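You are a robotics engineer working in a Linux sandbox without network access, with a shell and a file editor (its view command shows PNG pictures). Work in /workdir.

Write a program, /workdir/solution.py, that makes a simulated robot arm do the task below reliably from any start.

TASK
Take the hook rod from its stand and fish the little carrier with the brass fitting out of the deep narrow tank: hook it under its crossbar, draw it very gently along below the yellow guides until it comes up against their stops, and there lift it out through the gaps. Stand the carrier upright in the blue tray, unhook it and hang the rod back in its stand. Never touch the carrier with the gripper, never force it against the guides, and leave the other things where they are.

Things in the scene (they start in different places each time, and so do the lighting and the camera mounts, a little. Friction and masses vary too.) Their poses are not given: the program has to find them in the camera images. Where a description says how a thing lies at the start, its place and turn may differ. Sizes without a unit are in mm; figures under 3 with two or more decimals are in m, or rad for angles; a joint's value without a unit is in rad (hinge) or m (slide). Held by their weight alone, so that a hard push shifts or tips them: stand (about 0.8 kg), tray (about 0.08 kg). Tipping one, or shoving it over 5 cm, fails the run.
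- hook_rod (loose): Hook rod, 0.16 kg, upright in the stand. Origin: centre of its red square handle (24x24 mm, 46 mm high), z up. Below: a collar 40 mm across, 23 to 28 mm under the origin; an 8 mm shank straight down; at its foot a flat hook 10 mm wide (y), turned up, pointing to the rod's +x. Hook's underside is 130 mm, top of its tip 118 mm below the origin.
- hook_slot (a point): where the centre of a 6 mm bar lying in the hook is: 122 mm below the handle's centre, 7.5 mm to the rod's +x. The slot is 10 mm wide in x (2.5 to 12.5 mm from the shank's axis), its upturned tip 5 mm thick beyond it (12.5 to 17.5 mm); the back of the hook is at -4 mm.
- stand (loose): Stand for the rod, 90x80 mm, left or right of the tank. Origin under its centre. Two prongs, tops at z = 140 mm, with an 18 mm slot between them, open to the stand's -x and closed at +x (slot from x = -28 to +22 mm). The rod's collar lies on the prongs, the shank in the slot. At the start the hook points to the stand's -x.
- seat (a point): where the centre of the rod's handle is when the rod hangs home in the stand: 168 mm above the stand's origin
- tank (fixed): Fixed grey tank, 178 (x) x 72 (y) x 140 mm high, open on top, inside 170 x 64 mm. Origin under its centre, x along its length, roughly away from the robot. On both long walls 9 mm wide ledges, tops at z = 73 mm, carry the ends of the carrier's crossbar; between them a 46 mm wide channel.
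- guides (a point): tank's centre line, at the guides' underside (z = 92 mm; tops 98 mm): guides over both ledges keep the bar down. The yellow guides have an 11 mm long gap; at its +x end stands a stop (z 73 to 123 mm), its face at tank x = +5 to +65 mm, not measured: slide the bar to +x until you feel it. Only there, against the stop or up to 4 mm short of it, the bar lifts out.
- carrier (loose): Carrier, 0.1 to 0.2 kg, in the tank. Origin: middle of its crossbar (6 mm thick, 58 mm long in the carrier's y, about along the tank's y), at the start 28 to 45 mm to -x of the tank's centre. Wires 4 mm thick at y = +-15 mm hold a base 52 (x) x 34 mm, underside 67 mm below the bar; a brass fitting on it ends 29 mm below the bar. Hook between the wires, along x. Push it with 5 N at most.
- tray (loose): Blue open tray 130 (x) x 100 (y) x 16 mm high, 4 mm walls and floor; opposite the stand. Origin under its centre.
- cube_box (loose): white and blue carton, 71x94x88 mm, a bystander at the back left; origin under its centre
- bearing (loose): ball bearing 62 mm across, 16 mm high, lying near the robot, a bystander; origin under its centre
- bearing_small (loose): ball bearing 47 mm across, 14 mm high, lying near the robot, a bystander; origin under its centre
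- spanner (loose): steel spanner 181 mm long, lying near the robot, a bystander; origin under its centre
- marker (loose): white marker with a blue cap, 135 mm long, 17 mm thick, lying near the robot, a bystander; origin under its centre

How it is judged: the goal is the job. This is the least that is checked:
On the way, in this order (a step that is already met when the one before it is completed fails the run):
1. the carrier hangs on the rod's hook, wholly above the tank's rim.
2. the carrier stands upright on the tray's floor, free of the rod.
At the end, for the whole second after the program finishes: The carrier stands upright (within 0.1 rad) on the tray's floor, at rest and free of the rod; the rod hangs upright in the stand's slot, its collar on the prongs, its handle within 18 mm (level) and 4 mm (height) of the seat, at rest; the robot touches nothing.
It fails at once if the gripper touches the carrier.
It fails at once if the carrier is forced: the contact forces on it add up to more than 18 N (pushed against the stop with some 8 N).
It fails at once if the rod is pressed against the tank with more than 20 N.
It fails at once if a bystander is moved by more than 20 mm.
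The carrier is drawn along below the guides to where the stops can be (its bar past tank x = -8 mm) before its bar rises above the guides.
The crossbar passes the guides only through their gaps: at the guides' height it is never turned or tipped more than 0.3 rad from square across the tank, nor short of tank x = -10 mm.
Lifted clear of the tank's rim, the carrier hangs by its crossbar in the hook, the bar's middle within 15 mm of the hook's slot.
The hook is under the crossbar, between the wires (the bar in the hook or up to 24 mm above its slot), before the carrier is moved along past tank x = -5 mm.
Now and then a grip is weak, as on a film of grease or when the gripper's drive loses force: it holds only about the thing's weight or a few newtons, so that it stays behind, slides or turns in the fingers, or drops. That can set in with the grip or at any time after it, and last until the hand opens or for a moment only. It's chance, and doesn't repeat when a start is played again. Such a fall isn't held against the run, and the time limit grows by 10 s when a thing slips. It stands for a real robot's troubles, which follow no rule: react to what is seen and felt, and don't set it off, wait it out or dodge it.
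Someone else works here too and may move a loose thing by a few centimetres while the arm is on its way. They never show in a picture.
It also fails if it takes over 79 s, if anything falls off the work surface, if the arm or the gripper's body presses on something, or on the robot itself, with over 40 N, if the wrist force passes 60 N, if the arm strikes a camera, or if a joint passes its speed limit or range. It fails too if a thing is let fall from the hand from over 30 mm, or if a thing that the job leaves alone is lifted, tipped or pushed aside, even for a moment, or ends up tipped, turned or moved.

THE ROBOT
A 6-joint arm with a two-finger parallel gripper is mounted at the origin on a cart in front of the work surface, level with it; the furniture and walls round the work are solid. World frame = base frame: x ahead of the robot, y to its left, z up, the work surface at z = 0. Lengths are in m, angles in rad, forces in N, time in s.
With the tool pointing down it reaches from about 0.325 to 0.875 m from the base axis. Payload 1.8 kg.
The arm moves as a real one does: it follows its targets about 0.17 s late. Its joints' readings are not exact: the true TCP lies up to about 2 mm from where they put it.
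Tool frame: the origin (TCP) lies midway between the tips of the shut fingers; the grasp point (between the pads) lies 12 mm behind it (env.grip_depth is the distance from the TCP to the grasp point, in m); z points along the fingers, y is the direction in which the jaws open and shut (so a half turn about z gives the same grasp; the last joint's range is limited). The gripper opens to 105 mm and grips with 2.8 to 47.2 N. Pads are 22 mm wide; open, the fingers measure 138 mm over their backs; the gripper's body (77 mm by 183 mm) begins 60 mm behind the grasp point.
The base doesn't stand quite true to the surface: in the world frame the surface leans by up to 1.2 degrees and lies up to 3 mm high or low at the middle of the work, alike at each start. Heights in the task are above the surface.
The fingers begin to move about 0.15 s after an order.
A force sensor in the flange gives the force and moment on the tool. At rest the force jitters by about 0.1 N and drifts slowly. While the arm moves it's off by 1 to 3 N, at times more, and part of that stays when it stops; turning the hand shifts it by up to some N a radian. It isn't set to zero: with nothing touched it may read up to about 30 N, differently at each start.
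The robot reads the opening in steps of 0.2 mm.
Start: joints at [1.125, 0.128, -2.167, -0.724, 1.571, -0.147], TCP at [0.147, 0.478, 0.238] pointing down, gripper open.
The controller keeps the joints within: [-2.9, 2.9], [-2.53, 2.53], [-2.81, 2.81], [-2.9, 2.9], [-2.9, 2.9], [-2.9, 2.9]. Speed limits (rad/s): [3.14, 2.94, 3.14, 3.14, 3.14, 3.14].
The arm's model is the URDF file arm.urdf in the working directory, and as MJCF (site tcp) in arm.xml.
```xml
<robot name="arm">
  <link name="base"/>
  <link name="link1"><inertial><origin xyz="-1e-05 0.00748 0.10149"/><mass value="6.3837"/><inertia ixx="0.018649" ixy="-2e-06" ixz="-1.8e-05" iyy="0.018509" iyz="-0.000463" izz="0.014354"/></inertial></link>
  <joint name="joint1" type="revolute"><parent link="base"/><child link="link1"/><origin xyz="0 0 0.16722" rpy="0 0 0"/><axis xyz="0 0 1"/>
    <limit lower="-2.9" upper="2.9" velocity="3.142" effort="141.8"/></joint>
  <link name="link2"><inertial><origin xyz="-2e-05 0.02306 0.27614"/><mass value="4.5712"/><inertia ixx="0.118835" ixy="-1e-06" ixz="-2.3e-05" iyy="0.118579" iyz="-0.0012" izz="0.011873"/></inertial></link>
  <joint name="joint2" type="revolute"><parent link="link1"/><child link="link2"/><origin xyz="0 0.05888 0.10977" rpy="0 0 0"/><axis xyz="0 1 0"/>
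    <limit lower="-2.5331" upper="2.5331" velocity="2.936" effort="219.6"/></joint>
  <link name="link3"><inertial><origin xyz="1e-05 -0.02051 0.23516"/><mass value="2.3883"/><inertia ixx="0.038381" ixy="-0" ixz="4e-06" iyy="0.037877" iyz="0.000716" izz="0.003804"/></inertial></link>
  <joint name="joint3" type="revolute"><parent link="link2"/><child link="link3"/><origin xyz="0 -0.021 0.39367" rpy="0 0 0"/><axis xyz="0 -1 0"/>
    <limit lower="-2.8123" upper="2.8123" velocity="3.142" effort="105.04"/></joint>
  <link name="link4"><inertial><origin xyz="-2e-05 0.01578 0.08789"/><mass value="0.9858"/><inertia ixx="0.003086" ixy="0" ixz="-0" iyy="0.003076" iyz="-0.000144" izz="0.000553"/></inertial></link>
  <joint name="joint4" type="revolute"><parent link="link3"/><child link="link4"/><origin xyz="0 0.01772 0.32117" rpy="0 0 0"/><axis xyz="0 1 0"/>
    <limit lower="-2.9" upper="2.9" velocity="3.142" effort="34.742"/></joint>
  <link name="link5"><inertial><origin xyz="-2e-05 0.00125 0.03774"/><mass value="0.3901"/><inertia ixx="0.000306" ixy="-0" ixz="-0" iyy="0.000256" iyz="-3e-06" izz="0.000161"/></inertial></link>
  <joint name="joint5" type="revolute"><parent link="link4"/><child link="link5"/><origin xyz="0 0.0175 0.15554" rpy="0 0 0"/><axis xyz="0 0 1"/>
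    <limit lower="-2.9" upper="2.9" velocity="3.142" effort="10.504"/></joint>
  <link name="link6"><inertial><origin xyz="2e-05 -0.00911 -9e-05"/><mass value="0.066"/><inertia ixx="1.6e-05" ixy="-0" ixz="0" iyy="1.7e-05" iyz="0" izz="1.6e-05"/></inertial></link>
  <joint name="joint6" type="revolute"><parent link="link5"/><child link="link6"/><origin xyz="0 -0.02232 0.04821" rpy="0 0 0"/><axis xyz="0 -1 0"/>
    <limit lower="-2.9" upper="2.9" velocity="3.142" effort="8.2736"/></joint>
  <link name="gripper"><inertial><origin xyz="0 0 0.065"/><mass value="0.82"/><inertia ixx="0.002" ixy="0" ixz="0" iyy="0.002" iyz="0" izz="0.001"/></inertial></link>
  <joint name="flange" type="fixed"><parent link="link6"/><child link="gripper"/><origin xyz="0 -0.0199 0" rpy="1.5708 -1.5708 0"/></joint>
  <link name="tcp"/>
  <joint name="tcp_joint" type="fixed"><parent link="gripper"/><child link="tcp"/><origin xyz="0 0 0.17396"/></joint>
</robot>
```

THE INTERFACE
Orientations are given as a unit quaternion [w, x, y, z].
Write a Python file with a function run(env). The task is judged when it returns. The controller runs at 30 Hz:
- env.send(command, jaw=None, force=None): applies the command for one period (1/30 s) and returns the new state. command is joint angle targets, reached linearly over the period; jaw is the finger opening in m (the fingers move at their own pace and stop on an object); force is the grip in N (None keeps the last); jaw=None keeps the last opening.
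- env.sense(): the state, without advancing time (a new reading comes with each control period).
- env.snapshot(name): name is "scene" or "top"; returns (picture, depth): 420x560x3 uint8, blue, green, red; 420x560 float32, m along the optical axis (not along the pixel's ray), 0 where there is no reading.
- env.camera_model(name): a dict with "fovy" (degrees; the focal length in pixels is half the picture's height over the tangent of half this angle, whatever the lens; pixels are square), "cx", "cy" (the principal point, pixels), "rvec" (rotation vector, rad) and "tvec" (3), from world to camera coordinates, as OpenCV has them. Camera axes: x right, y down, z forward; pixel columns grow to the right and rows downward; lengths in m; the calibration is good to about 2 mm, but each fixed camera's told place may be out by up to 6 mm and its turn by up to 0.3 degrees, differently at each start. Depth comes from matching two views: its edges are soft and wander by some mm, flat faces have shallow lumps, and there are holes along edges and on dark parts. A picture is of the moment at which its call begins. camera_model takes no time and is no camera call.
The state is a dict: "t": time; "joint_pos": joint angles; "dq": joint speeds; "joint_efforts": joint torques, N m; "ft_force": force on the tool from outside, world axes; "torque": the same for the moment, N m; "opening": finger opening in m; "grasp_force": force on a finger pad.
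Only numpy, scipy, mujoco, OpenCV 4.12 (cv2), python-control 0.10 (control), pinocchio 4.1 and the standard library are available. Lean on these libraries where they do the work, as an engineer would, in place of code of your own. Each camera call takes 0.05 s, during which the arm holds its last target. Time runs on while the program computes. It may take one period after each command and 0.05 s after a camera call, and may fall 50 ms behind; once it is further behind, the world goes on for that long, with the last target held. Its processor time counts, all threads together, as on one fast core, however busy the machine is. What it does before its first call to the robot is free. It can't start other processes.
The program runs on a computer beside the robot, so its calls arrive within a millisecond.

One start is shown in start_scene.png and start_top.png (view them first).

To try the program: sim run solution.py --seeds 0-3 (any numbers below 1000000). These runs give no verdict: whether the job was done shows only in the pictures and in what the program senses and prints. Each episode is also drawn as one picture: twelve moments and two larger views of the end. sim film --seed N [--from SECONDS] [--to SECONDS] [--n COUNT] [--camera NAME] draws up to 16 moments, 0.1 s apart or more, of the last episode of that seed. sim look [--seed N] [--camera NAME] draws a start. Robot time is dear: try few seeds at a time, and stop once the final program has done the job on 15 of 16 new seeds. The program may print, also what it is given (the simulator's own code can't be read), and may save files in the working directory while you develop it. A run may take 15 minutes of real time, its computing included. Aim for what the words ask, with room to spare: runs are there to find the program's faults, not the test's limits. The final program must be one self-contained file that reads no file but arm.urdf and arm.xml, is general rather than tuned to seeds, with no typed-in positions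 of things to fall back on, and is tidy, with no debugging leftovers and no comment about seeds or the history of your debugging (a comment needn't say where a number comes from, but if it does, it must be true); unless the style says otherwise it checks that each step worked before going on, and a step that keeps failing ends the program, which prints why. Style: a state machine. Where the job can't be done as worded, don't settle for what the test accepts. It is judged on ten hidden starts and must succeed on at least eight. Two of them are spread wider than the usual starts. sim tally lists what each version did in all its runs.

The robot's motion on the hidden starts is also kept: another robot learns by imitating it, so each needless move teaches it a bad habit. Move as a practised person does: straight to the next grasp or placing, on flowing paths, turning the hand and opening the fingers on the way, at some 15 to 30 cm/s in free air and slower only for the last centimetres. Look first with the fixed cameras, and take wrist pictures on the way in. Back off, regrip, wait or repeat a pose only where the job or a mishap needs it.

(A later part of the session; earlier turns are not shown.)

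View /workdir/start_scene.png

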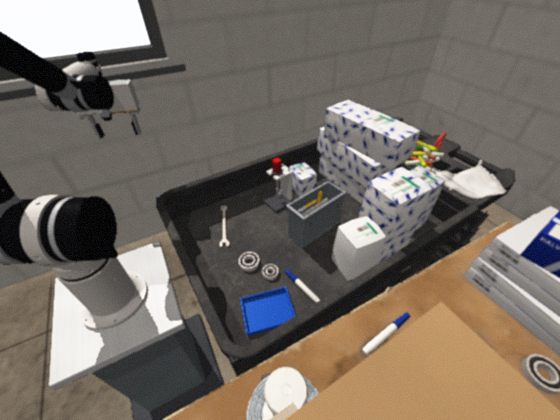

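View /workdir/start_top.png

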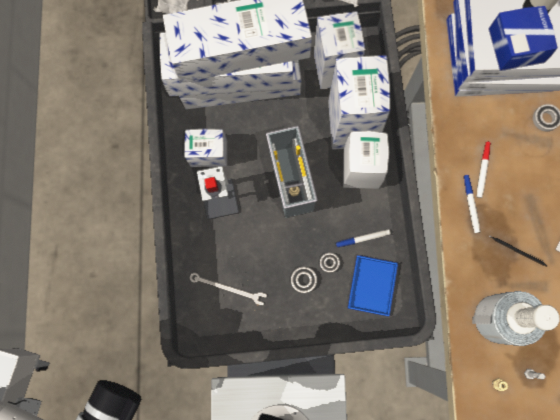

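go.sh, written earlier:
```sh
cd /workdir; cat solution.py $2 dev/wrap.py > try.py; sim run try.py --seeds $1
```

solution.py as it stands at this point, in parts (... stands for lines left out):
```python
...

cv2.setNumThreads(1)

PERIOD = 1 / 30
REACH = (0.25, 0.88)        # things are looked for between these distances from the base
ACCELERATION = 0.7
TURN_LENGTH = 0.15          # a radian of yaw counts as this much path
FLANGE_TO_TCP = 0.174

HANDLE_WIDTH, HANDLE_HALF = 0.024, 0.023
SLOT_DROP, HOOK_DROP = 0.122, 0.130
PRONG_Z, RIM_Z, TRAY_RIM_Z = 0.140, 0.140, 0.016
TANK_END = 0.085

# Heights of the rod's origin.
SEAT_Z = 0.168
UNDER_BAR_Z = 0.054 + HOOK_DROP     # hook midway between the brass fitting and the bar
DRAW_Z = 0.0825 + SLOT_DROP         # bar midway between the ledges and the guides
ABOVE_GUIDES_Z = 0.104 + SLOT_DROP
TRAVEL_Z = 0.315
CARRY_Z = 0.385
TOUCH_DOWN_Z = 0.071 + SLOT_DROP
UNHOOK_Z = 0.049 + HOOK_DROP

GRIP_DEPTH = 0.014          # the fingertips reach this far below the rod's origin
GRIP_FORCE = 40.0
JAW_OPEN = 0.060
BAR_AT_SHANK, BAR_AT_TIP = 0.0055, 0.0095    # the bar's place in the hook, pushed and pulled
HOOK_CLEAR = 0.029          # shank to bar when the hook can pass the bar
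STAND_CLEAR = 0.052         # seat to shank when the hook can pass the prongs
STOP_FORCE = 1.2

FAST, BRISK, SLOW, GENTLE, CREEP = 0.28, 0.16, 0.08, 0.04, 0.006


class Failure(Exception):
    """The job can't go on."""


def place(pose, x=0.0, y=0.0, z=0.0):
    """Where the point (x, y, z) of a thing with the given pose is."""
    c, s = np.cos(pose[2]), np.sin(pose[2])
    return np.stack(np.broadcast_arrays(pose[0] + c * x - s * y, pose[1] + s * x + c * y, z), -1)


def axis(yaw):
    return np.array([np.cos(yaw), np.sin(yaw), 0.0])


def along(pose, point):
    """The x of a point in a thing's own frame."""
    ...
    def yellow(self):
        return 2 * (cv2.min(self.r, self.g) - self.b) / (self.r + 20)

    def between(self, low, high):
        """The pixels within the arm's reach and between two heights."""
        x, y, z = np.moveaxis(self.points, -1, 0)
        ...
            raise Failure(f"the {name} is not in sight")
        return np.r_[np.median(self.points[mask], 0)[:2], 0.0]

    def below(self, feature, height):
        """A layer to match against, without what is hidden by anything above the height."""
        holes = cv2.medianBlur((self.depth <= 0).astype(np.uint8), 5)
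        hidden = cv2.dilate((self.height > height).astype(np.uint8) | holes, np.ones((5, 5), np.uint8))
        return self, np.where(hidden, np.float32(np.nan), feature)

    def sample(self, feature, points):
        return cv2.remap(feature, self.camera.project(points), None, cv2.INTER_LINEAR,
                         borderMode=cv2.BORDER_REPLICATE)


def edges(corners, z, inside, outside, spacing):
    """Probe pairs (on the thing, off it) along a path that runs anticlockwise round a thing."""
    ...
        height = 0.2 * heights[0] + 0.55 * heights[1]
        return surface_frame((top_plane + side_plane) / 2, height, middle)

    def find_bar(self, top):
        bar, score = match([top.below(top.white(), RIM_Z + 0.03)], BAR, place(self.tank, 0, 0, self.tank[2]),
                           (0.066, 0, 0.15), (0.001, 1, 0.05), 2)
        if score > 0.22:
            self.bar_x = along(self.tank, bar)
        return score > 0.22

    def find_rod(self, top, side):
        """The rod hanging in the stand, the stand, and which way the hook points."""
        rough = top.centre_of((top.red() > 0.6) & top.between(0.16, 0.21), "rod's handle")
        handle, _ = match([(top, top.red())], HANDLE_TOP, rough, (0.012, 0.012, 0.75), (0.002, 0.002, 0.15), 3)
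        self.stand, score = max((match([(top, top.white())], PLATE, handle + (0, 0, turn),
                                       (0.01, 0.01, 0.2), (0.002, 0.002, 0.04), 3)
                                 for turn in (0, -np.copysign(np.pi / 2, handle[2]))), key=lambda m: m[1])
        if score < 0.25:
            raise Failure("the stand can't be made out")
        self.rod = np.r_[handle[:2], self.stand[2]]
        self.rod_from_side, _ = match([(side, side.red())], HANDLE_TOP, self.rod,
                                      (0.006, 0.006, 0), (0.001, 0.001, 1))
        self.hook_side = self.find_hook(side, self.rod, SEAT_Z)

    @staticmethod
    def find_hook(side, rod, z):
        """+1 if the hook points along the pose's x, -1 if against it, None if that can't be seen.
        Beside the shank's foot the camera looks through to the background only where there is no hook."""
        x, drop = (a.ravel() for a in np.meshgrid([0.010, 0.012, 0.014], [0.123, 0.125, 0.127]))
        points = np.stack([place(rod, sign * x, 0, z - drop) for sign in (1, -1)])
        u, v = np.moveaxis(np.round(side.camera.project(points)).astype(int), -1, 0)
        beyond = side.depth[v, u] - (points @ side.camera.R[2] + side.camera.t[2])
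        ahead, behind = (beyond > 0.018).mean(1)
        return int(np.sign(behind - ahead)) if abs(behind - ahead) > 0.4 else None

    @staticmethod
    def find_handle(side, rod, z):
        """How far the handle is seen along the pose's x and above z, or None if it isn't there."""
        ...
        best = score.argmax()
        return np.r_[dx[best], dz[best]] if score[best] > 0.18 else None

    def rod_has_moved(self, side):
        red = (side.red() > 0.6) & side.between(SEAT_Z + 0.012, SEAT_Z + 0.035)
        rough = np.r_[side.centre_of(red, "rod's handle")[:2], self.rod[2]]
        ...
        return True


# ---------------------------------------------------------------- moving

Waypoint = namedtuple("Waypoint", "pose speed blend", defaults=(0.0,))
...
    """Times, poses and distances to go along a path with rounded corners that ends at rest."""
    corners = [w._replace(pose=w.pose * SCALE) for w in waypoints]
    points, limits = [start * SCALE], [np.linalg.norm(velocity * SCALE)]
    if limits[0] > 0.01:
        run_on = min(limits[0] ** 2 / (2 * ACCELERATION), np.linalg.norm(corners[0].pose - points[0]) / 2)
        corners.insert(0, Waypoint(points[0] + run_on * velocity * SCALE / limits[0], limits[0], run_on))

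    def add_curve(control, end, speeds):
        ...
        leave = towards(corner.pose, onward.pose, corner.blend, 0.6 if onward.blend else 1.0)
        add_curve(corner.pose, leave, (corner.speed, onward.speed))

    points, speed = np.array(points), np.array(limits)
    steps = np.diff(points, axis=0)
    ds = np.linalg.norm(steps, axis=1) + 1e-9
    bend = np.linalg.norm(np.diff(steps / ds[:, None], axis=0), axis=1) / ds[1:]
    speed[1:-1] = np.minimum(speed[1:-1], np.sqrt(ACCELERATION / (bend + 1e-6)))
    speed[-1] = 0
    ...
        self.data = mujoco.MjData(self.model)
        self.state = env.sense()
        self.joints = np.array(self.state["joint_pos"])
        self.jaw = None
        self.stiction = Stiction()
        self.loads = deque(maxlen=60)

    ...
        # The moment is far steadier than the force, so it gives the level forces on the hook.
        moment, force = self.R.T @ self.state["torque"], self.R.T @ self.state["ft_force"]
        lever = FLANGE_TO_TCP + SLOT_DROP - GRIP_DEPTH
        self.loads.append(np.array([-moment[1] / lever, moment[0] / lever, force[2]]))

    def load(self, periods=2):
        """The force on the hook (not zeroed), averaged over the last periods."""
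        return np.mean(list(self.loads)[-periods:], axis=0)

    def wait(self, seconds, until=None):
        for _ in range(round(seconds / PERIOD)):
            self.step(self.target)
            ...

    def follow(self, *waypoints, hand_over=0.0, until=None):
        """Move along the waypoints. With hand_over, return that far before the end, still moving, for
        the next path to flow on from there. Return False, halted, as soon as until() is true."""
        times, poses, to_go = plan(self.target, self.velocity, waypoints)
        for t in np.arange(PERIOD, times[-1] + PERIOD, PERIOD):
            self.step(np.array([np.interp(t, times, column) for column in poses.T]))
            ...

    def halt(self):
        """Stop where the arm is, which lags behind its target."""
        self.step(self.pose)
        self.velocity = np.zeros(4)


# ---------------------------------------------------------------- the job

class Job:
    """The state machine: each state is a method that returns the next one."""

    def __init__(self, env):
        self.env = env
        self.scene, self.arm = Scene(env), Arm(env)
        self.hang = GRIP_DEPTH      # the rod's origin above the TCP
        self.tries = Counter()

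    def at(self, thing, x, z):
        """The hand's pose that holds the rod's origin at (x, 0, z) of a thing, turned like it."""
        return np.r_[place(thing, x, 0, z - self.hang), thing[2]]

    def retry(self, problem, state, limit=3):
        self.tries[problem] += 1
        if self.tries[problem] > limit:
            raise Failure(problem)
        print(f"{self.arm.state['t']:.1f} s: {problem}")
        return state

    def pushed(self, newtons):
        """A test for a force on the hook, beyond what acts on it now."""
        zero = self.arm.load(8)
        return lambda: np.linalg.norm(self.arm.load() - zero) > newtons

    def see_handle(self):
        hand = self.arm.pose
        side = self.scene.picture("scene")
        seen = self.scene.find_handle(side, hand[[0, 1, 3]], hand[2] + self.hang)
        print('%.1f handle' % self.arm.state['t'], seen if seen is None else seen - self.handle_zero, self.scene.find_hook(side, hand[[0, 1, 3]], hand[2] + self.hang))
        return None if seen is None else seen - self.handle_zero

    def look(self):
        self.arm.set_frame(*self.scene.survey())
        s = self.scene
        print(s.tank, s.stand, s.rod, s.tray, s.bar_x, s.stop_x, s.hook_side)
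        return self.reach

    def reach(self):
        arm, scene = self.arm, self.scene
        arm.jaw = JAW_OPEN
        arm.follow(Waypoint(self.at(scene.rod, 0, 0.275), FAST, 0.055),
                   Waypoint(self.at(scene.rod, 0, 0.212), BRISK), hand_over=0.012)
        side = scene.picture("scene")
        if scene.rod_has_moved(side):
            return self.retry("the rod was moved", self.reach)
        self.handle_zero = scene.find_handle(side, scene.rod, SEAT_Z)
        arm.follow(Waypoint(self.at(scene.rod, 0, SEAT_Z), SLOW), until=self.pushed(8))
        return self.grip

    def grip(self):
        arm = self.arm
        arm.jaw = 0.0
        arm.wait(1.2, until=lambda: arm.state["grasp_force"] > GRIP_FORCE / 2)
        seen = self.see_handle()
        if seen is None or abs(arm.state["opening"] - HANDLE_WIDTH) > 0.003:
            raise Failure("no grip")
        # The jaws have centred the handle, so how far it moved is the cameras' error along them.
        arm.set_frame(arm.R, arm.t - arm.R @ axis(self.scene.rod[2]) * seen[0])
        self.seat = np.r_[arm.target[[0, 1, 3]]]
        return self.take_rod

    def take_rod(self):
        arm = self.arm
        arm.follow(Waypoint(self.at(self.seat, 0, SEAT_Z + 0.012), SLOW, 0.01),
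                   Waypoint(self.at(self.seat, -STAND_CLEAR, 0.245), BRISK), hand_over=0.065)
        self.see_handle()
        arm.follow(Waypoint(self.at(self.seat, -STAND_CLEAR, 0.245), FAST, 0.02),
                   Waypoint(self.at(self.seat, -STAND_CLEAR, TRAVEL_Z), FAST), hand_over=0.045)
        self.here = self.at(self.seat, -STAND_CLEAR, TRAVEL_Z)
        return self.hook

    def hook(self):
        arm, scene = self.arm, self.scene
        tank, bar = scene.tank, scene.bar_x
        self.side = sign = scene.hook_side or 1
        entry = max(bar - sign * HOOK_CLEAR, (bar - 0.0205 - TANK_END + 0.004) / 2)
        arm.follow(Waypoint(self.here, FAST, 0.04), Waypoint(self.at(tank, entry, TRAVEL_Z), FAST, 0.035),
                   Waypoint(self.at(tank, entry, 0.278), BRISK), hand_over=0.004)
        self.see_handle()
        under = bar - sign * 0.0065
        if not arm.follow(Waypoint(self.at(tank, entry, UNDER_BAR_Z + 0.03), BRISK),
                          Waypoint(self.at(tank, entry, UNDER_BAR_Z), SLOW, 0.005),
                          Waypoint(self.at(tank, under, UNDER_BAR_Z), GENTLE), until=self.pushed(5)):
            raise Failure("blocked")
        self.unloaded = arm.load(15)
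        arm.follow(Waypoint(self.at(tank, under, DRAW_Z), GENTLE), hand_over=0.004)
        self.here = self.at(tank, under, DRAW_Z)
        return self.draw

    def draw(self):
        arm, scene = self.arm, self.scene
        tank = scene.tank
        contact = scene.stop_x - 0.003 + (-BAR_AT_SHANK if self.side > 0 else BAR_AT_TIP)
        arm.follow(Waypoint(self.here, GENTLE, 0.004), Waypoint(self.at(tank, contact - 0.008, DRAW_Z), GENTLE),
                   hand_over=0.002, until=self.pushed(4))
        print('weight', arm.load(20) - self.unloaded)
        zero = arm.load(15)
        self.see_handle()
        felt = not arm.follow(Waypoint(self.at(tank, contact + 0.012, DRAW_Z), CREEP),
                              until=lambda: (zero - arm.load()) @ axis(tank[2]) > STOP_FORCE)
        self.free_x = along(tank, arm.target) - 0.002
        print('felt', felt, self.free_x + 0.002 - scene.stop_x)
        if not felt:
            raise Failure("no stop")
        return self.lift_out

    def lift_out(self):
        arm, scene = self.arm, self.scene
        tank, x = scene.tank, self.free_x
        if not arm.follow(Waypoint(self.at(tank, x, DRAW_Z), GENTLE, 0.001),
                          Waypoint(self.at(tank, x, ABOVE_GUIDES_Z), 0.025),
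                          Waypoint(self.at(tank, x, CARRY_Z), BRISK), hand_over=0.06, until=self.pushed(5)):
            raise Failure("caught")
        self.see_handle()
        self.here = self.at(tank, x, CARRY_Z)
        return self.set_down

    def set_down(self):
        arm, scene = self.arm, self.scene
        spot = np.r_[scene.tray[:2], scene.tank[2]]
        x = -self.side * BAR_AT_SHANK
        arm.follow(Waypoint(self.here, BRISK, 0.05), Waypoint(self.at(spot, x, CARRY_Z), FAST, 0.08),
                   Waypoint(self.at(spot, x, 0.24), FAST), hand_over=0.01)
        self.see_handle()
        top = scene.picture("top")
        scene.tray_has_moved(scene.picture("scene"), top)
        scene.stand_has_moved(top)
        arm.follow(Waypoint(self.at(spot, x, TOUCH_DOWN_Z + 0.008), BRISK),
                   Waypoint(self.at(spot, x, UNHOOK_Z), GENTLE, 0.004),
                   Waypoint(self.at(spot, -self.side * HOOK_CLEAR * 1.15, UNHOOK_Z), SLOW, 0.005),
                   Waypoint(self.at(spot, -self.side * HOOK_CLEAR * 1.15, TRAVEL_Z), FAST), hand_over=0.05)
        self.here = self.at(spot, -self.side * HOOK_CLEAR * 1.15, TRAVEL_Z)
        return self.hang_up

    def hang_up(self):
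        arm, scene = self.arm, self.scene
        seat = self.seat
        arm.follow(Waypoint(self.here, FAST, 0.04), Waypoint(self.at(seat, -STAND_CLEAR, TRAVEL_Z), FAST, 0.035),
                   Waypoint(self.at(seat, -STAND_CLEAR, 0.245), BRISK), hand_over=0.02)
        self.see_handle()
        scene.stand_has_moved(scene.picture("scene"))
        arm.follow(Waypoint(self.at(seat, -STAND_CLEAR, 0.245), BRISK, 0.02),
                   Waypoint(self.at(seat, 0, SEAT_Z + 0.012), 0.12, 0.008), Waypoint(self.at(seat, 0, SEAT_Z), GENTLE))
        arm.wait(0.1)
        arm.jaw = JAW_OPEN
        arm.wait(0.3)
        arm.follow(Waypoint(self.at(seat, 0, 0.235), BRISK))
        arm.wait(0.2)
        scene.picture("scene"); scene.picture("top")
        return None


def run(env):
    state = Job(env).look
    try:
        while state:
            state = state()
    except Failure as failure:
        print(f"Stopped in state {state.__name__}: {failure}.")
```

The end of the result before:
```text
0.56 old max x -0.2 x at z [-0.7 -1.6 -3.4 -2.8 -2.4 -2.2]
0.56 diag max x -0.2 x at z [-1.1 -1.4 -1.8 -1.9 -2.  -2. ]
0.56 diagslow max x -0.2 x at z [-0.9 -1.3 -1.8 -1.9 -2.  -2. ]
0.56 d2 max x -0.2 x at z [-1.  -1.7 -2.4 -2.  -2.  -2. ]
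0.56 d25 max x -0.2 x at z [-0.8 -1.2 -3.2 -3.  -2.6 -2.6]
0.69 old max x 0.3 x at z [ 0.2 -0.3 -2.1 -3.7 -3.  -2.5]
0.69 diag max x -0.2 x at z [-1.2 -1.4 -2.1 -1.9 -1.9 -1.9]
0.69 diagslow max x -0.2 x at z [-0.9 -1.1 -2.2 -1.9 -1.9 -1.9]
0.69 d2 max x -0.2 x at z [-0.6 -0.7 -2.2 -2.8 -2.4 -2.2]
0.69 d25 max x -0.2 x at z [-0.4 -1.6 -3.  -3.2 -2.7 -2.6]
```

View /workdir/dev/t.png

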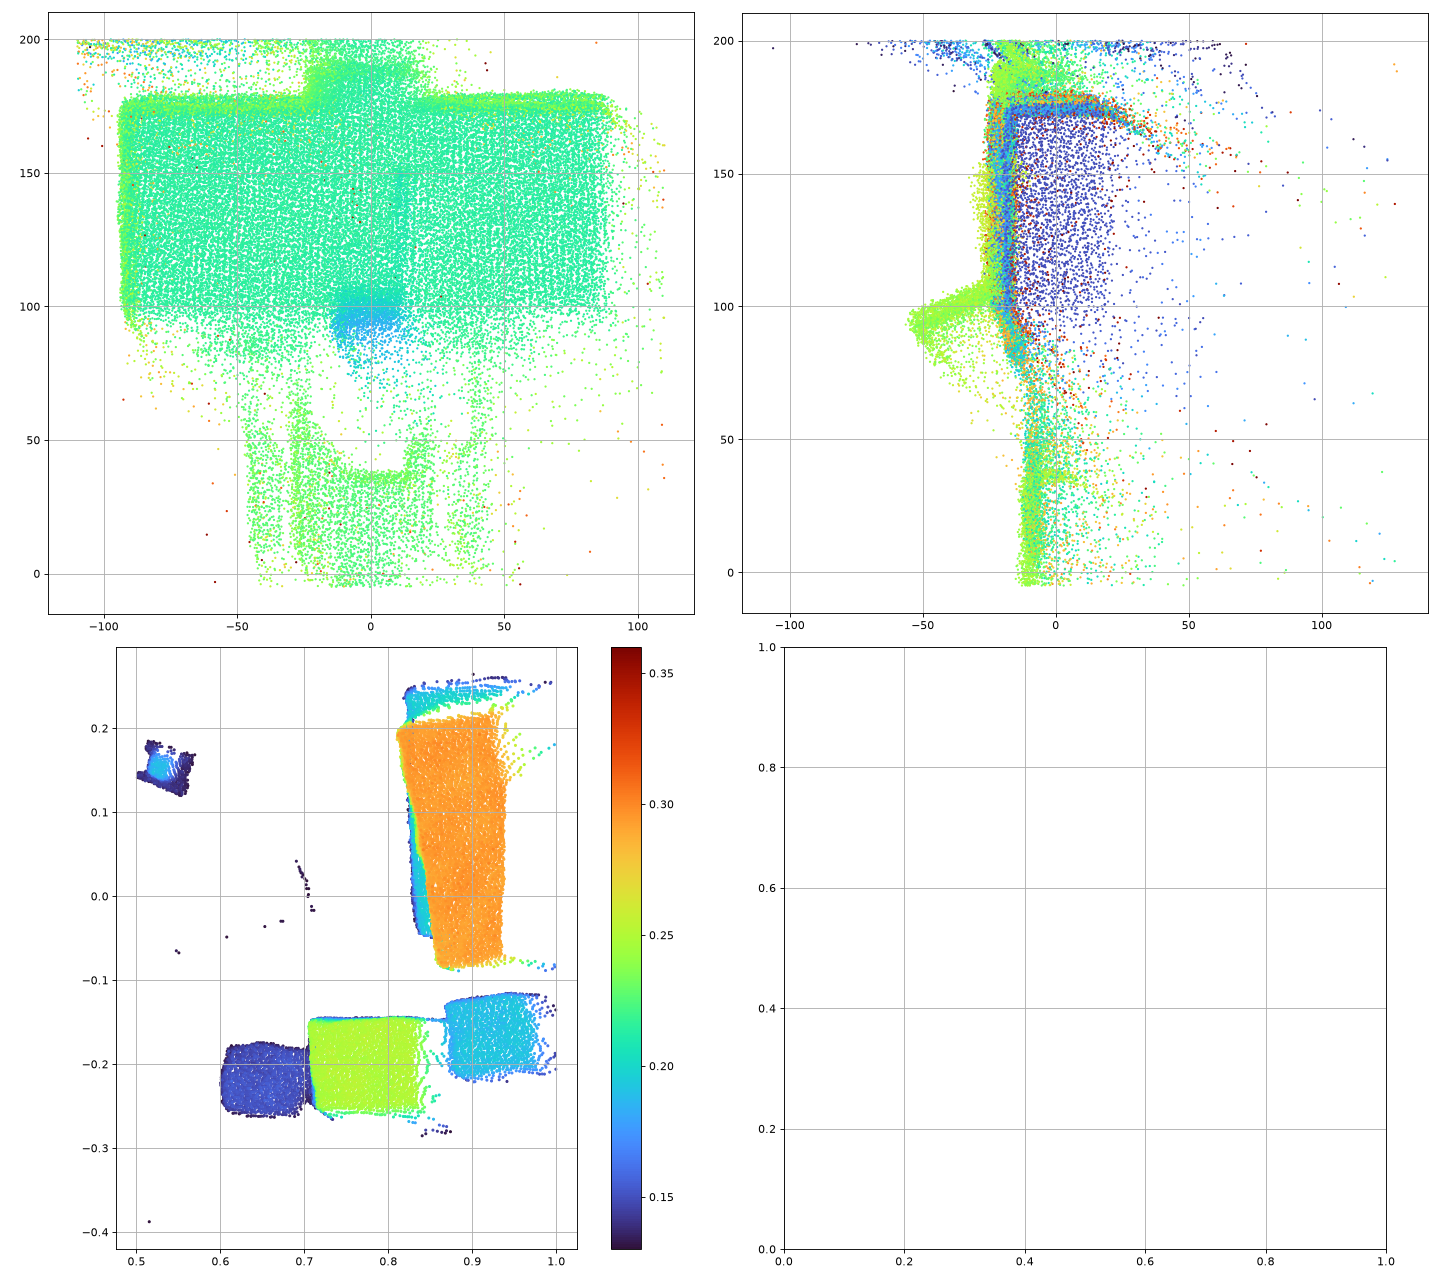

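```bash
cd /workdir; python - <<'E'
s=open('solution.py').read()
def rep(a,b,n=1):
    global s
    assert s.count(a)>=1,a
    s=s.replace(a,b)
def cut(a,b,new):
    global s
    i=s.index(a);j=s.index(b,i) if b else len(s);s=s[:i]+new+s[j:]

cut('PERIOD = 1 / 30','def place(','''PERIOD = 1 / 30
REACH = (0.25, 0.88)        # things are looked for between these distances from the base
FLANGE_TO_TCP = 0.174

HANDLE_WIDTH, HANDLE_HALF = 0.024, 0.023
SLOT_DROP, HOOK_DROP, BRASS_DROP = 0.122, 0.130, 0.164      # below the rod's origin
PRONG_Z, RIM_Z, TRAY_RIM_Z = 0.140, 0.140, 0.016
TANK_END = 0.085
TRAY_ROOM, CARRIER_BASE = np.array([0.061, 0.046]), np.array([0.026, 0.017])    # half sizes

# Heights of the rod's origin.
SEAT_Z = 0.168
HOOK_AT_PRONGS_Z = 0.248
ON_BRASS_Z = 0.047 + HOOK_DROP
UNDER_BAR_Z = 0.0545 + HOOK_DROP    # hook midway between the brass fitting and the bar
DRAW_Z = 0.0825 + SLOT_DROP         # bar midway between the ledges and the guides
ABOVE_GUIDES_Z = 0.104 + SLOT_DROP
ABOVE_RIM_Z = 0.150 + HOOK_DROP
TRAVEL_Z, CARRY_Z = 0.335, 0.395
TOUCH_DOWN_Z = 0.071 + SLOT_DROP
UNHOOK_Z = 0.049 + HOOK_DROP

# Distances along the hook, from the shank's axis.
BAR_PUSHED, BAR_IN_SLOT, BAR_PULLED = 0.0055, 0.007, 0.0095
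HOOK_CLEAR = 0.030          # to the bar, when the hook can pass it
STAND_CLEAR = 0.054         # to the seat, when the hook can pass the prongs

GRIP_DEPTH = 0.015          # the fingertips reach this far below the rod's origin
GRIP_FORCE, STOP_FORCE = 40.0, 1.2
JAW_OPEN = 0.060
SLIP = 0.0055               # a smaller shift in the fingers can't be told from the camera's error

FAST, BRISK, SLOW, GENTLE, CREEP = 0.28, 0.16, 0.08, 0.04, 0.006
ACCELERATION = 0.9
TURN_LENGTH = 0.15          # a radian of yaw counts as this much path


class Failure(Exception):
    """The job can't go on."""


class Dropped(Exception):
    """The fingers have shut on nothing."""


''')
rep('''    def between(self, low, high):''','''    def level(self, height):
        return 2 * np.exp(-((self.height - height) / 0.012) ** 2)

    def between(self, low, high):''')
cut('    def below(self','    def sample','''    def below(self, feature, height):
        """A layer to match against, without what is hidden by anything above the height."""
        holes = cv2.medianBlur((self.depth <= 0).astype(np.uint8), 9)
        hidden = cv2.dilate((self.height > height).astype(np.uint8) | holes, np.ones((5, 5), np.uint8))
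        return self, np.where(hidden, np.float32(np.nan), feature)

    def shows_brass(self, point):
        near = np.linalg.norm(self.points - point.astype(np.float32), axis=-1) < 0.022
        return np.count_nonzero(near & (self.yellow() > 0.25)) >= 8

''')
cut('    def find_bar(self','    @staticmethod\n    def find_hook','''    def find_bar(self, top):
        bar, score = match([top.below(top.white(), RIM_Z + 0.03)], BAR, self.tank,
                           (0.066, 0, 0.15), (0.001, 1, 0.05), 2)
        if score > 0.22:
            self.bar_x = along(self.tank, bar)
        return score > 0.22

    def find_rod(self, top, side):
        """The rod hanging in the stand, the stand, and which way the hook points."""
        rough = top.centre_of((top.red() > 0.6) & top.between(0.16, 0.21), "rod's handle")
        handle, _ = match([(top, top.red())], HANDLE_TOP, rough,
                          (0.012, 0.012, 0.75), (0.002, 0.002, 0.15), 3)
        fits = [match([(top, top.white())], PLATE, handle + (0, 0, turn),
                      (0.01, 0.01, 0.2), (0.002, 0.002, 0.04), 3)
                for turn in (0, -np.copysign(np.pi / 2, handle[2]))]
        self.stand, score = max(fits, key=lambda fit: fit[1])
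        if score < 0.25:
            raise Failure("the stand can't be made out")
        self.rod = np.r_[handle[:2], self.stand[2]]
        self.hook_side = self.find_hook(side, self.rod, SEAT_Z)
        # The scene camera follows the two from here on, so note how its view of them differs.
        self.stand_bias = self.see_stand(side, PLATE, 0.008)[0] - self.stand
        self.rod_bias = self.see_hanging_rod(side, self.rod, 0.006)[0] - self.rod

    def see_stand(self, side, pairs, span):
        return match([(side, side.white()), (side, side.level(PRONG_Z))], pairs, self.stand,
                     (span, span, 0.3), (0.004, 0.004, 0.15), 4)

    @staticmethod
    def see_hanging_rod(side, guess, span):
        return match([(side, side.red())], HANDLE_TOP, guess, (span, span, 0), (0.002, 0.002, 1), 3)

''')
cut('    def rod_has_moved','# ---------------------------------------------------------------- moving','''    def stand_has_moved(self, side, pairs):
        """Look again, and if the stand has moved, let the rod's place in it move along."""
        seen, score = self.see_stand(side, pairs, 0.052)
        seen -= self.stand_bias
        if score < 0.45 or apart(seen, self.stand) < 0.008:
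            return False
        turn = seen[2] - self.stand[2]
        self.rod = place((*seen[:2], turn), *(self.rod - self.stand)[:2], seen[2])
        self.stand = seen
        return True

    def rod_has_moved(self, side):
        moved = self.stand_has_moved(side, PLATE)
        red = (side.red() > 0.5) & side.between(SEAT_Z + 0.012, SEAT_Z + 0.035)
        if red.sum() < 8:
            return moved
        seen, score = self.see_hanging_rod(side, np.r_[side.centre_of(red, "rod")[:2], self.rod[2]], 0.016)
        seen -= self.rod_bias
        if score < 0.3 or apart(seen, self.rod) < 0.008:
            return moved
        self.rod = seen
        return True

    def update_tray(self, *pictures):
        """Look again; return how well the tray was seen."""
        layers = [p.below(p.blue(), TRAY_RIM_Z + 0.02) for p in pictures]
        _, before = match(layers, TRAY, self.tray, (0.004, 0.004, 0), (0.004, 0.004, 1))
        seen, score = match(layers, TRAY, self.tray, (0.064, 0.064, 0.3), (0.008, 0.008, 0.15), 2)
        if score > before + 0.06:
            self.tray = seen
        return score

    def room_in_tray(self, carrier):
        """The least distance from the carrier's base to the tray's walls."""
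        corners = place(carrier, *rectangle(*2 * CARRIER_BASE).T) - np.r_[self.tray[:2], 0]
        return float((TRAY_ROOM - np.abs(place((0, 0, -self.tray[2]), *corners.T)[:, :2])).min())


''')
rep('''    if limits[0] > 0.01:
        run_on = min(limits[0] ** 2 / (2 * ACCELERATION), np.linalg.norm(corners[0].pose - points[0]) / 2)
''','''    ahead = corners[0].pose - points[0]
    if limits[0] > 0.01 and ahead @ (velocity * SCALE) < 0.995 * np.linalg.norm(ahead) * limits[0]:
        run_on = min(limits[0] ** 2 / (2 * ACCELERATION), np.linalg.norm(ahead) / 2)
''')
rep('''    points, speed = np.array(points), np.array(limits)
''','''    points, speed = np.array(points), np.array(limits)
    if len(points) < 3:
        return np.array([0, PERIOD]), np.array([start, waypoints[-1].pose]), np.zeros(2)
''')
rep('''        self.jaw = None
        self.stiction''','''        self.jaw, self.holding = None, False
        self.stiction''')
rep('''        self.loads.append(np.array([-moment[1] / lever, moment[0] / lever, force[2]]))
''','''        self.loads.append(np.array([-moment[1] / lever, moment[0] / lever, force[2]]))
        if self.holding and self.state["opening"] < HANDLE_WIDTH - 0.008:
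            self.holding = False
            raise Dropped
''')
rep('''    def wait(self''','''    def pushed(self, level, vertical):
        """A test for a force on the hook beyond what acts on it now."""
        zero = self.load(8)
        return lambda: apart(self.load(), zero) > level or abs(self.load()[2] - zero[2]) > vertical

    def wait(self''')
rep('''        times, poses, to_go = plan(''','''        self.goal = waypoints[-1].pose
        times, poses, to_go = plan(''')
rep('''the next path to flow on from there.''','''the next path to flow on via self.goal.''')
rep('''        self.step(self.pose)
        self.velocity = np.zeros(4)''','''        self.goal = self.pose
        self.step(self.goal)
        self.velocity = np.zeros(4)''')
cut('class Job:',None,'''class Job:
    """The state machine: each state is a method that returns the next one."""

    def __init__(self, env):
        self.scene, self.arm = Scene(env), Arm(env)
        self.hang = GRIP_DEPTH      # the rod's origin above the TCP
        self.delivered = False
        self.mishaps = Counter()

    def at(self, thing, x, z):
        """The hand's pose that holds the rod's origin at (x, 0, z) of a thing, turned like it."""
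        return np.r_[place(thing, x, 0, z - self.hang), thing[2]]

    def mishap(self, what, state):
        """Go on in the given state, unless the same thing keeps going wrong."""
        self.mishaps[what] += 1
        if self.mishaps[what] > 3:
            raise Failure(f"{what}, again and again")
        print(f"{self.arm.state['t']:.1f} s: {what}")
        return state

    def glance(self):
        """Take a scene picture and find the rod in the hand. Return whether it has slipped."""
        hand = self.arm.pose
        self.view, self.rod_z = self.scene.picture("scene"), hand[2] + self.hang
        self.rod_seen = hand[[0, 1, 3]]
        seen = self.scene.find_handle(self.view, self.rod_seen, hand[2] + GRIP_DEPTH)
        if seen is None:
            return False
        self.shift, rise = seen - self.handle_bias
        slip = GRIP_DEPTH + rise - self.hang
        if abs(slip) < SLIP:
            return False
        self.hang, self.rod_z = self.hang + slip, self.rod_z + slip
        return True

    def grip_is_weak(self):
        return self.glance() or self.arm.state["grasp_force"] < GRIP_FORCE / 4

    def carrier_on_hook(self):
        return self.view.shows_brass(place(self.rod_seen, self.side * BAR_IN_SLOT, 0, self.rod_z - BRASS_DROP))

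    # -- taking the rod

    def look(self):
        self.arm.set_frame(*self.scene.survey())
        return self.reach

    def reach(self):
        arm, scene = self.arm, self.scene
        arm.jaw, self.hang = JAW_OPEN, GRIP_DEPTH
        above = self.at(scene.rod, 0, 0.275 if apart(arm.target, scene.rod) > 0.08 else 0.235)
        arm.follow(Waypoint(above, FAST, 0.06), Waypoint(self.at(scene.rod, 0, 0.212), BRISK), hand_over=0.012)
        side = scene.picture("scene")
        if scene.rod_has_moved(side):
            return self.mishap("the rod was moved", self.reach)
        self.handle_bias = scene.find_handle(side, scene.rod, SEAT_Z)
        if self.handle_bias is None:
            raise Failure("the rod's handle is not in sight")
        return self.straddle

    def straddle(self):
        arm, scene = self.arm, self.scene
        self.hang = GRIP_DEPTH
        there = arm.follow(Waypoint(self.at(scene.rod, 0, SEAT_Z), SLOW), until=arm.pushed(2.5, 7))
        if not there or scene.stand_has_moved(scene.picture("scene"), PLATE):
            return self.mishap("the rod is not between the fingers", self.draw_back)
        return self.grip

    def draw_back(self):
        arm = self.arm
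        arm.jaw = JAW_OPEN
        arm.follow(Waypoint(np.r_[arm.target[:2], 0.225, arm.target[3]], BRISK))
        self.scene.rod_has_moved(self.scene.picture("scene"))
        return self.reach

    def grip(self):
        arm, scene = self.arm, self.scene
        arm.jaw, self.shift = 0.0, 0.0
        arm.wait(PERIOD)
        scene.find_bar(scene.picture("top"))
        firm = arm.wait(0.8, until=lambda: arm.state["grasp_force"] > GRIP_FORCE / 2)
        arm.wait(PERIOD)
        if not firm or abs(arm.state["opening"] - HANDLE_WIDTH) > 0.003:
            return self.mishap("no firm grip on the handle", self.release)
        arm.holding = True
        self.glance()
        # The jaws have centred the handle, so how far that moved it is the cameras' error along them.
        shift = axis(scene.rod[2]) * self.shift
        arm.set_frame(arm.R, arm.t - arm.R @ shift)
        scene.rod = scene.rod + shift
        return self.take_rod

    def take_rod(self):
        arm, seat = self.arm, self.scene.rod
        arm.follow(Waypoint(self.at(seat, 0, SEAT_Z + 0.04), SLOW), hand_over=0.011)
        if self.grip_is_weak():
            arm.halt()
            arm.wait(0.2)
            self.glance()
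            return self.mishap("the rod stays behind", self.seat_rod)
        arm.follow(Waypoint(self.at(seat, 0, SEAT_Z + 0.04), BRISK, 0.02),
                   Waypoint(self.at(seat, -STAND_CLEAR, HOOK_AT_PRONGS_Z), FAST, 0.02),
                   Waypoint(self.at(seat, -STAND_CLEAR, TRAVEL_Z), FAST), hand_over=0.068)
        return self.to_tank

    # -- fishing

    def entry_x(self):
        """Where the shank goes up and down: with the hook clear of the bar and of the tank's end."""
        bar, clear = self.side * self.scene.bar_x, HOOK_CLEAR
        return self.side * max(bar - clear, (bar - 0.0205 - TANK_END + 0.004) / 2)

    def contact_x(self):
        """Where the shank should be when the bar meets the stops."""
        return self.scene.stop_x - 0.003 + (-BAR_PUSHED if self.side > 0 else BAR_PULLED)

    def to_tank(self):
        arm, scene = self.arm, self.scene
        self.side = scene.hook_side or 1
        arm.follow(Waypoint(arm.goal, FAST, 0.07), Waypoint(self.at(scene.tank, self.entry_x(), TRAVEL_Z), FAST, 0.05),
                   Waypoint(self.at(scene.tank, self.entry_x(), ABOVE_RIM_Z - 0.01), BRISK), hand_over=0.012)
        if self.grip_is_weak():
            arm.halt()
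            return self.mishap("the rod slips on the way", self.leave_tank)
        return self.hook

    def hook(self):
        arm, scene = self.arm, self.scene
        tank, entry = scene.tank, self.entry_x()
        under = min(scene.bar_x - self.side * BAR_IN_SLOT, self.contact_x() - 0.003)
        if not arm.follow(Waypoint(self.at(tank, entry, UNDER_BAR_Z + 0.04), BRISK),
                          Waypoint(self.at(tank, entry, UNDER_BAR_Z + 0.008), SLOW),
                          Waypoint(self.at(tank, entry, UNDER_BAR_Z), GENTLE, 0.004),
                          Waypoint(self.at(tank, under, UNDER_BAR_Z), GENTLE, 0.002),
                          Waypoint(self.at(tank, under, DRAW_Z), GENTLE), hand_over=0.014, until=arm.pushed(2, 5)):
            return self.mishap("the hook is blocked", self.back_out)
        self.unloaded = arm.load(20)[2]
        return self.draw

    def draw(self):
        arm, tank = self.arm, self.scene.tank
        start = along(tank, arm.goal)
        end = max(start, self.contact_x() - 0.007)
        blocked = arm.pushed(2, 6)
        free = arm.follow(Waypoint(self.at(tank, start, DRAW_Z), GENTLE, 0.004),
                          Waypoint(self.at(tank, end, DRAW_Z), GENTLE),
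                          hand_over=max(0.001, end - start - 0.01), until=blocked)
        if self.glance():
            return self.mishap("the rod slips under the carrier's weight", self.slipped_in_tank)
        if not (free and arm.follow(Waypoint(arm.goal, GENTLE), hand_over=0.001, until=blocked)):
            return self.mishap("the carrier sticks", self.back_out)
        return self.feel_stop

    def feel_stop(self):
        arm, scene = self.arm, self.scene
        tank, zero = scene.tank, arm.load(15)
        scene.update_tray(scene.picture("top"))
        felt = not arm.follow(Waypoint(self.at(tank, self.contact_x() + 0.008, DRAW_Z), CREEP),
                              until=lambda: (zero - arm.load()) @ axis(tank[2]) > STOP_FORCE)
        weight = self.unloaded - arm.load(35)[2]
        if self.glance():
            return self.mishap("the rod slips under the carrier's weight", self.slipped_in_tank)
        if not felt or weight < 0.2:
            return self.mishap("the carrier did not come to the stops on the hook", self.back_out)
        return self.lift_out

    def lift_out(self):
        arm, tank = self.arm, self.scene.tank
        x = along(tank, arm.target) - 0.002     # the bar in the middle of the gaps
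        arm.follow(Waypoint(self.at(tank, x, DRAW_Z + 0.006), 0.02), hand_over=0.0005)
        if not arm.follow(Waypoint(self.at(tank, x, ABOVE_GUIDES_Z), 0.025),
                          Waypoint(self.at(tank, x, CARRY_Z), BRISK), hand_over=0.05, until=arm.pushed(3.5, 4.5)):
            arm.follow(Waypoint(self.at(tank, x, DRAW_Z), GENTLE), Waypoint(self.at(tank, x - 0.003, DRAW_Z), GENTLE))
            arm.wait(0.5)
            return self.mishap("the bar catches on the guides", self.feel_stop)
        self.glance()
        if not self.carrier_on_hook():
            return self.mishap("the carrier has stayed in the tank", self.to_stand)
        return self.carry

    def slipped_in_tank(self):
        """A grip that still holds the rod is renewed at the stand, one that doesn't on the spot."""
        arm = self.arm
        arm.halt()
        arm.wait(0.2)
        self.glance()
        if self.rod_z > ON_BRASS_Z + 0.008:
            return self.back_out
        arm.jaw, arm.holding, self.hang = HANDLE_WIDTH + 0.004, False, GRIP_DEPTH
        arm.follow(Waypoint(self.at(self.scene.tank, along(self.scene.tank, arm.target), ON_BRASS_Z), SLOW))
        arm.jaw, arm.holding = 0.0, True
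        arm.wait(0.4)
        self.unloaded = arm.load(4)[2] - 1.6
        return self.draw

    def back_out(self):
        """Leave the carrier on the ledges and get the hook out from under its bar."""
        arm, scene = self.arm, self.scene
        x = along(scene.tank, arm.target)
        if abs(x - self.entry_x()) > 0.004:
            scene.bar_x = min(max(scene.bar_x, x + self.side * BAR_IN_SLOT), scene.stop_x - 0.003)
            arm.follow(Waypoint(self.at(scene.tank, x, UNDER_BAR_Z), GENTLE, 0.003),
                       Waypoint(self.at(scene.tank, self.entry_x(), UNDER_BAR_Z), GENTLE), until=arm.pushed(3, 6))
        return self.leave_tank

    def leave_tank(self):
        arm, tank = self.arm, self.scene.tank
        if not arm.follow(Waypoint(self.at(tank, along(tank, arm.target), ABOVE_GUIDES_Z + 0.02), SLOW),
                          Waypoint(self.at(tank, along(tank, arm.target), TRAVEL_Z), BRISK),
                          hand_over=0.04, until=arm.pushed(4, 7)):
            raise Failure("the hook is caught in the tank")
        self.glance()
        return self.to_stand

    # -- setting down

    def carry(self):
        arm, scene = self.arm, self.scene
        turn = (scene.tray[2] - arm.goal[3] + np.pi / 2) % np.pi - np.pi / 2
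        self.spot = np.r_[scene.tray[:2], arm.goal[3] + np.clip(turn, -0.7, 0.7)]
        x = -self.side * BAR_IN_SLOT
        arm.follow(Waypoint(arm.goal, BRISK, 0.08), Waypoint(self.at(self.spot, x, CARRY_Z), FAST, 0.07),
                   Waypoint(self.at(self.spot, x, TOUCH_DOWN_Z + 0.02), FAST), hand_over=0.012)
        return self.set_down

    def room_for_carrier(self):
        self.glance()
        if self.scene.update_tray(self.view) < 0.2:
            self.scene.update_tray(self.view, self.scene.picture("top"))
        return self.scene.room_in_tray(self.spot)

    def set_down(self):
        arm = self.arm
        x = -self.side * BAR_IN_SLOT
        if self.room_for_carrier() < 0.010:
            return self.mishap("the tray was moved", self.aim_again)
        landed = arm.follow(Waypoint(self.at(self.spot, x, TOUCH_DOWN_Z + 0.008), SLOW),
                            Waypoint(self.at(self.spot, x, UNHOOK_Z), GENTLE), hand_over=0.002, until=arm.pushed(3, 7))
        if self.room_for_carrier() < 0.003 or not landed:
            return self.mishap("the carrier does not stand free in the tray", self.aim_again)
        return self.unhook

    def aim_again(self):
        arm = self.arm
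        x, hover = -self.side * BAR_IN_SLOT, TOUCH_DOWN_Z + 0.035
        before, self.spot = self.spot, np.r_[self.scene.tray[:2], self.spot[2]]
        arm.follow(Waypoint(self.at(before, x, hover), SLOW, 0.01), Waypoint(self.at(self.spot, x, hover), SLOW, 0.01),
                   Waypoint(self.at(self.spot, x, TOUCH_DOWN_Z + 0.02), SLOW), hand_over=0.004)
        return self.set_down

    def unhook(self):
        arm = self.arm
        x = -self.side * (HOOK_CLEAR + 0.005)
        arm.follow(Waypoint(self.at(self.spot, -self.side * BAR_IN_SLOT, UNHOOK_Z), GENTLE, 0.003),
                   Waypoint(self.at(self.spot, x, UNHOOK_Z), SLOW, 0.006),
                   Waypoint(self.at(self.spot, x, TRAVEL_Z), FAST), hand_over=0.065)
        self.glance()
        if self.carrier_on_hook():
            return self.mishap("the carrier is still on the hook", self.aim_again)
        self.delivered = True
        return self.to_stand

    # -- hanging the rod back

    def to_stand(self):
        arm, scene = self.arm, self.scene
        scene.stand_has_moved(self.view, EMPTY_PLATE)
        arm.follow(Waypoint(np.r_[arm.goal[:2], TRAVEL_Z - self.hang, arm.goal[3]], FAST, 0.07),
                   Waypoint(self.at(scene.rod, -STAND_CLEAR, TRAVEL_Z), FAST, 0.05),
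                   Waypoint(self.at(scene.rod, -STAND_CLEAR, ABOVE_RIM_Z - 0.01), BRISK), hand_over=0.012)
        self.glance()
        if scene.stand_has_moved(self.view, EMPTY_PLATE):
            arm.halt()
            return self.mishap("the stand was moved", self.to_stand)
        return self.enter_slot

    def enter_slot(self):
        arm, scene = self.arm, self.scene
        front = self.at(scene.rod, -STAND_CLEAR, HOOK_AT_PRONGS_Z)
        over = self.at(scene.rod, 0, SEAT_Z + 0.018)
        arm.follow(Waypoint(front, BRISK, 0.02), Waypoint(over, BRISK), hand_over=0.068)
        blocked = arm.pushed(1.5, 7)
        if scene.stand_has_moved(scene.picture("scene"), EMPTY_PLATE) or not arm.follow(
                Waypoint(over, 0.12), hand_over=0.012, until=blocked):
            arm.follow(Waypoint(front, SLOW))
            self.glance()
            return self.mishap("the shank misses the slot", self.to_stand)
        return self.seat_rod

    def seat_rod(self):
        arm, seat = self.arm, self.scene.rod
        margin = 0.0005 if self.hang == GRIP_DEPTH else 0.003
        arm.follow(Waypoint(self.at(seat, 0, min(SEAT_Z + 0.018, arm.target[2] + self.hang)), SLOW, 0.012),
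                   Waypoint(self.at(seat, 0, SEAT_Z + margin), GENTLE), until=arm.pushed(4, 7))
        return self.release

    def release(self):
        arm = self.arm
        arm.jaw, arm.holding = JAW_OPEN, False
        if not arm.wait(1.0, until=lambda: arm.state["opening"] > HANDLE_WIDTH + 0.004):
            raise Failure("the fingers don't open")
        return self.finish if self.delivered else self.draw_back

    def finish(self):
        arm, scene = self.arm, self.scene
        self.hang = GRIP_DEPTH
        arm.follow(Waypoint(np.r_[arm.target[:2], 0.215, arm.target[3]], BRISK))
        side, top = scene.picture("scene"), scene.picture("top")
        seen = scene.find_handle(side, scene.rod, SEAT_Z)
        if seen is None or abs(seen[1] - self.handle_bias[1]) > 0.008:
            raise Failure("the rod does not hang in the stand")
        brass = place(self.spot, 0, 0, TOUCH_DOWN_Z - BRASS_DROP)
        if not (top.shows_brass(brass) or side.shows_brass(brass)):
            raise Failure("the carrier is not to be seen standing in the tray")
        print("The carrier stands in the tray and the rod hangs in its stand.")
        return None

    def find_rod(self):
        """After a drop: the job can go on if the rod has come to hang in the stand."""
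        arm, scene = self.arm, self.scene
        arm.halt()
        arm.jaw = JAW_OPEN
        arm.wait(1.0)
        scene.picture("top")
        side = scene.picture("scene")
        scene.rod_has_moved(side)
        seen = scene.find_handle(side, scene.rod, SEAT_Z)
        if seen is None or abs(seen[1] - self.handle_bias[1]) > 0.008:
            raise Failure("the rod has fallen where it can't be taken again")
        return self.finish if self.delivered else self.draw_back


def run(env):
    job = Job(env)
    state = job.look
    try:
        while state:
            try:
                state = state()
            except Dropped:
                state = job.mishap("the rod has dropped", job.find_rod)
    except Failure as failure:
        print(f"Stopped in state {state.__name__}: {failure}.")
''')
open('solution.py','w').write(s)
w=open('dev/wrap.py').read()
w=w[:w.index('for _n in')]+'''for _n in 'look reach straddle draw_back grip take_rod to_tank hook draw feel_stop lift_out slipped_in_tank back_out leave_tank carry set_down aim_again unhook to_stand enter_slot seat_rod release finish find_rod'.split():
    if hasattr(Job,_n): _tag(_n)
_g=Job.glance; _G=[]
def _glance(self):
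    h=self.arm.pose; r=_g(self); s=self.scene.find_handle(self.view,self.rod_seen,h[2]+GRIP_DEPTH)
    _G.append('%.1f:'%self.arm.state['t']+('none' if s is None else '%.0f/%.0f'%tuple((s-self.handle_bias)*1e3))); return r
Job.glance=_glance
_l=Job.lift_out
def lift_out(self):
    s=self.scene; print('tank',s.tank,'stand',s.stand,'tray',s.tray,'bar %.3f stop %.3f side %s felt %+.1f weight %.1f'%(s.bar_x,s.stop_x,s.hook_side,1e3*(along(s.tank,self.arm.target)-self.contact_x()),self.unloaded-self.arm.load(35)[2])); return _l(self)
Job.lift_out=lift_out
_run2=run
def run(env):
    try: _run2(env)
    finally: print(*_G)
'''
open('dev/wrap.py','w').write(w)
E
sh dev/go.sh 4,8,9,10 2>&1 | tail -40
```

```text
      File "/workdir/try.py", line 897, in g
        self.env.note(n, dict(R=self.arm.R,t=self.arm.t,hang=self.hang,cams={k:(c.R,c.t) for k,c in self.scene.cameras.items()},**{k:v for k,v in vars(self.scene).items() if k not in('env','cameras')}) if hasattr(self.arm,'R') else None)
        ^^^^^^^^
    AttributeError: 'Job' object has no attribute 'env'
    log 28102
seed 9: stopped at 0.00 s: the program stopped with an error, or used up its computing time (0.0 s)
  peaks (forces smoothed over 0.04 s; joint_speed as a share of its limit): {'wrist_N': 0.0, 'joint_speed': 0.0}
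  printed:
    Traceback (most recent call last):
      File "/workdir/try.py", line 913, in run
        try: _run2(env)
             ~~~~~^^^^^
      File "/workdir/try.py", line 888, in run
        try: _run(L)
             ~~~~^^^
      File "/workdir/try.py", line 869, in run
        state = state()
      File "/workdir/try.py", line 897, in g
        self.env.note(n, dict(R=self.arm.R,t=self.arm.t,hang=self.hang,cams={k:(c.R,c.t) for k,c in self.scene.cameras.items()},**{k:v for k,v in vars(self.scene).items() if k not in('env','cameras')}) if hasattr(self.arm,'R') else None)
        ^^^^^^^^
    AttributeError: 'Job' object has no attribute 'env'
    log 19423
seed 10: stopped at 0.00 s: the program stopped with an error, or used up its computing time (0.0 s)
  peaks (forces smoothed over 0.04 s; joint_speed as a share of its limit): {'wrist_N': 0.0, 'joint_speed': 0.0}
  printed:
    Traceback (most recent call last):
      File "/workdir/try.py", line 913, in run
        try: _run2(env)
             ~~~~~^^^^^
      File "/workdir/try.py", line 888, in run
        try: _run(L)
             ~~~~^^^
      File "/workdir/try.py", line 869, in run
        state = state()
      File "/workdir/try.py", line 897, in g
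        self.env.note(n, dict(R=self.arm.R,t=self.arm.t,hang=self.hang,cams={k:(c.R,c.t) for k,c in self.scene.cameras.items()},**{k:v for k,v in vars(self.scene).items() if k not in('env','cameras')}) if hasattr(self.arm,'R') else None)
        ^^^^^^^^
    AttributeError: 'Job' object has no attribute 'env'
    log 37860
4 run
```

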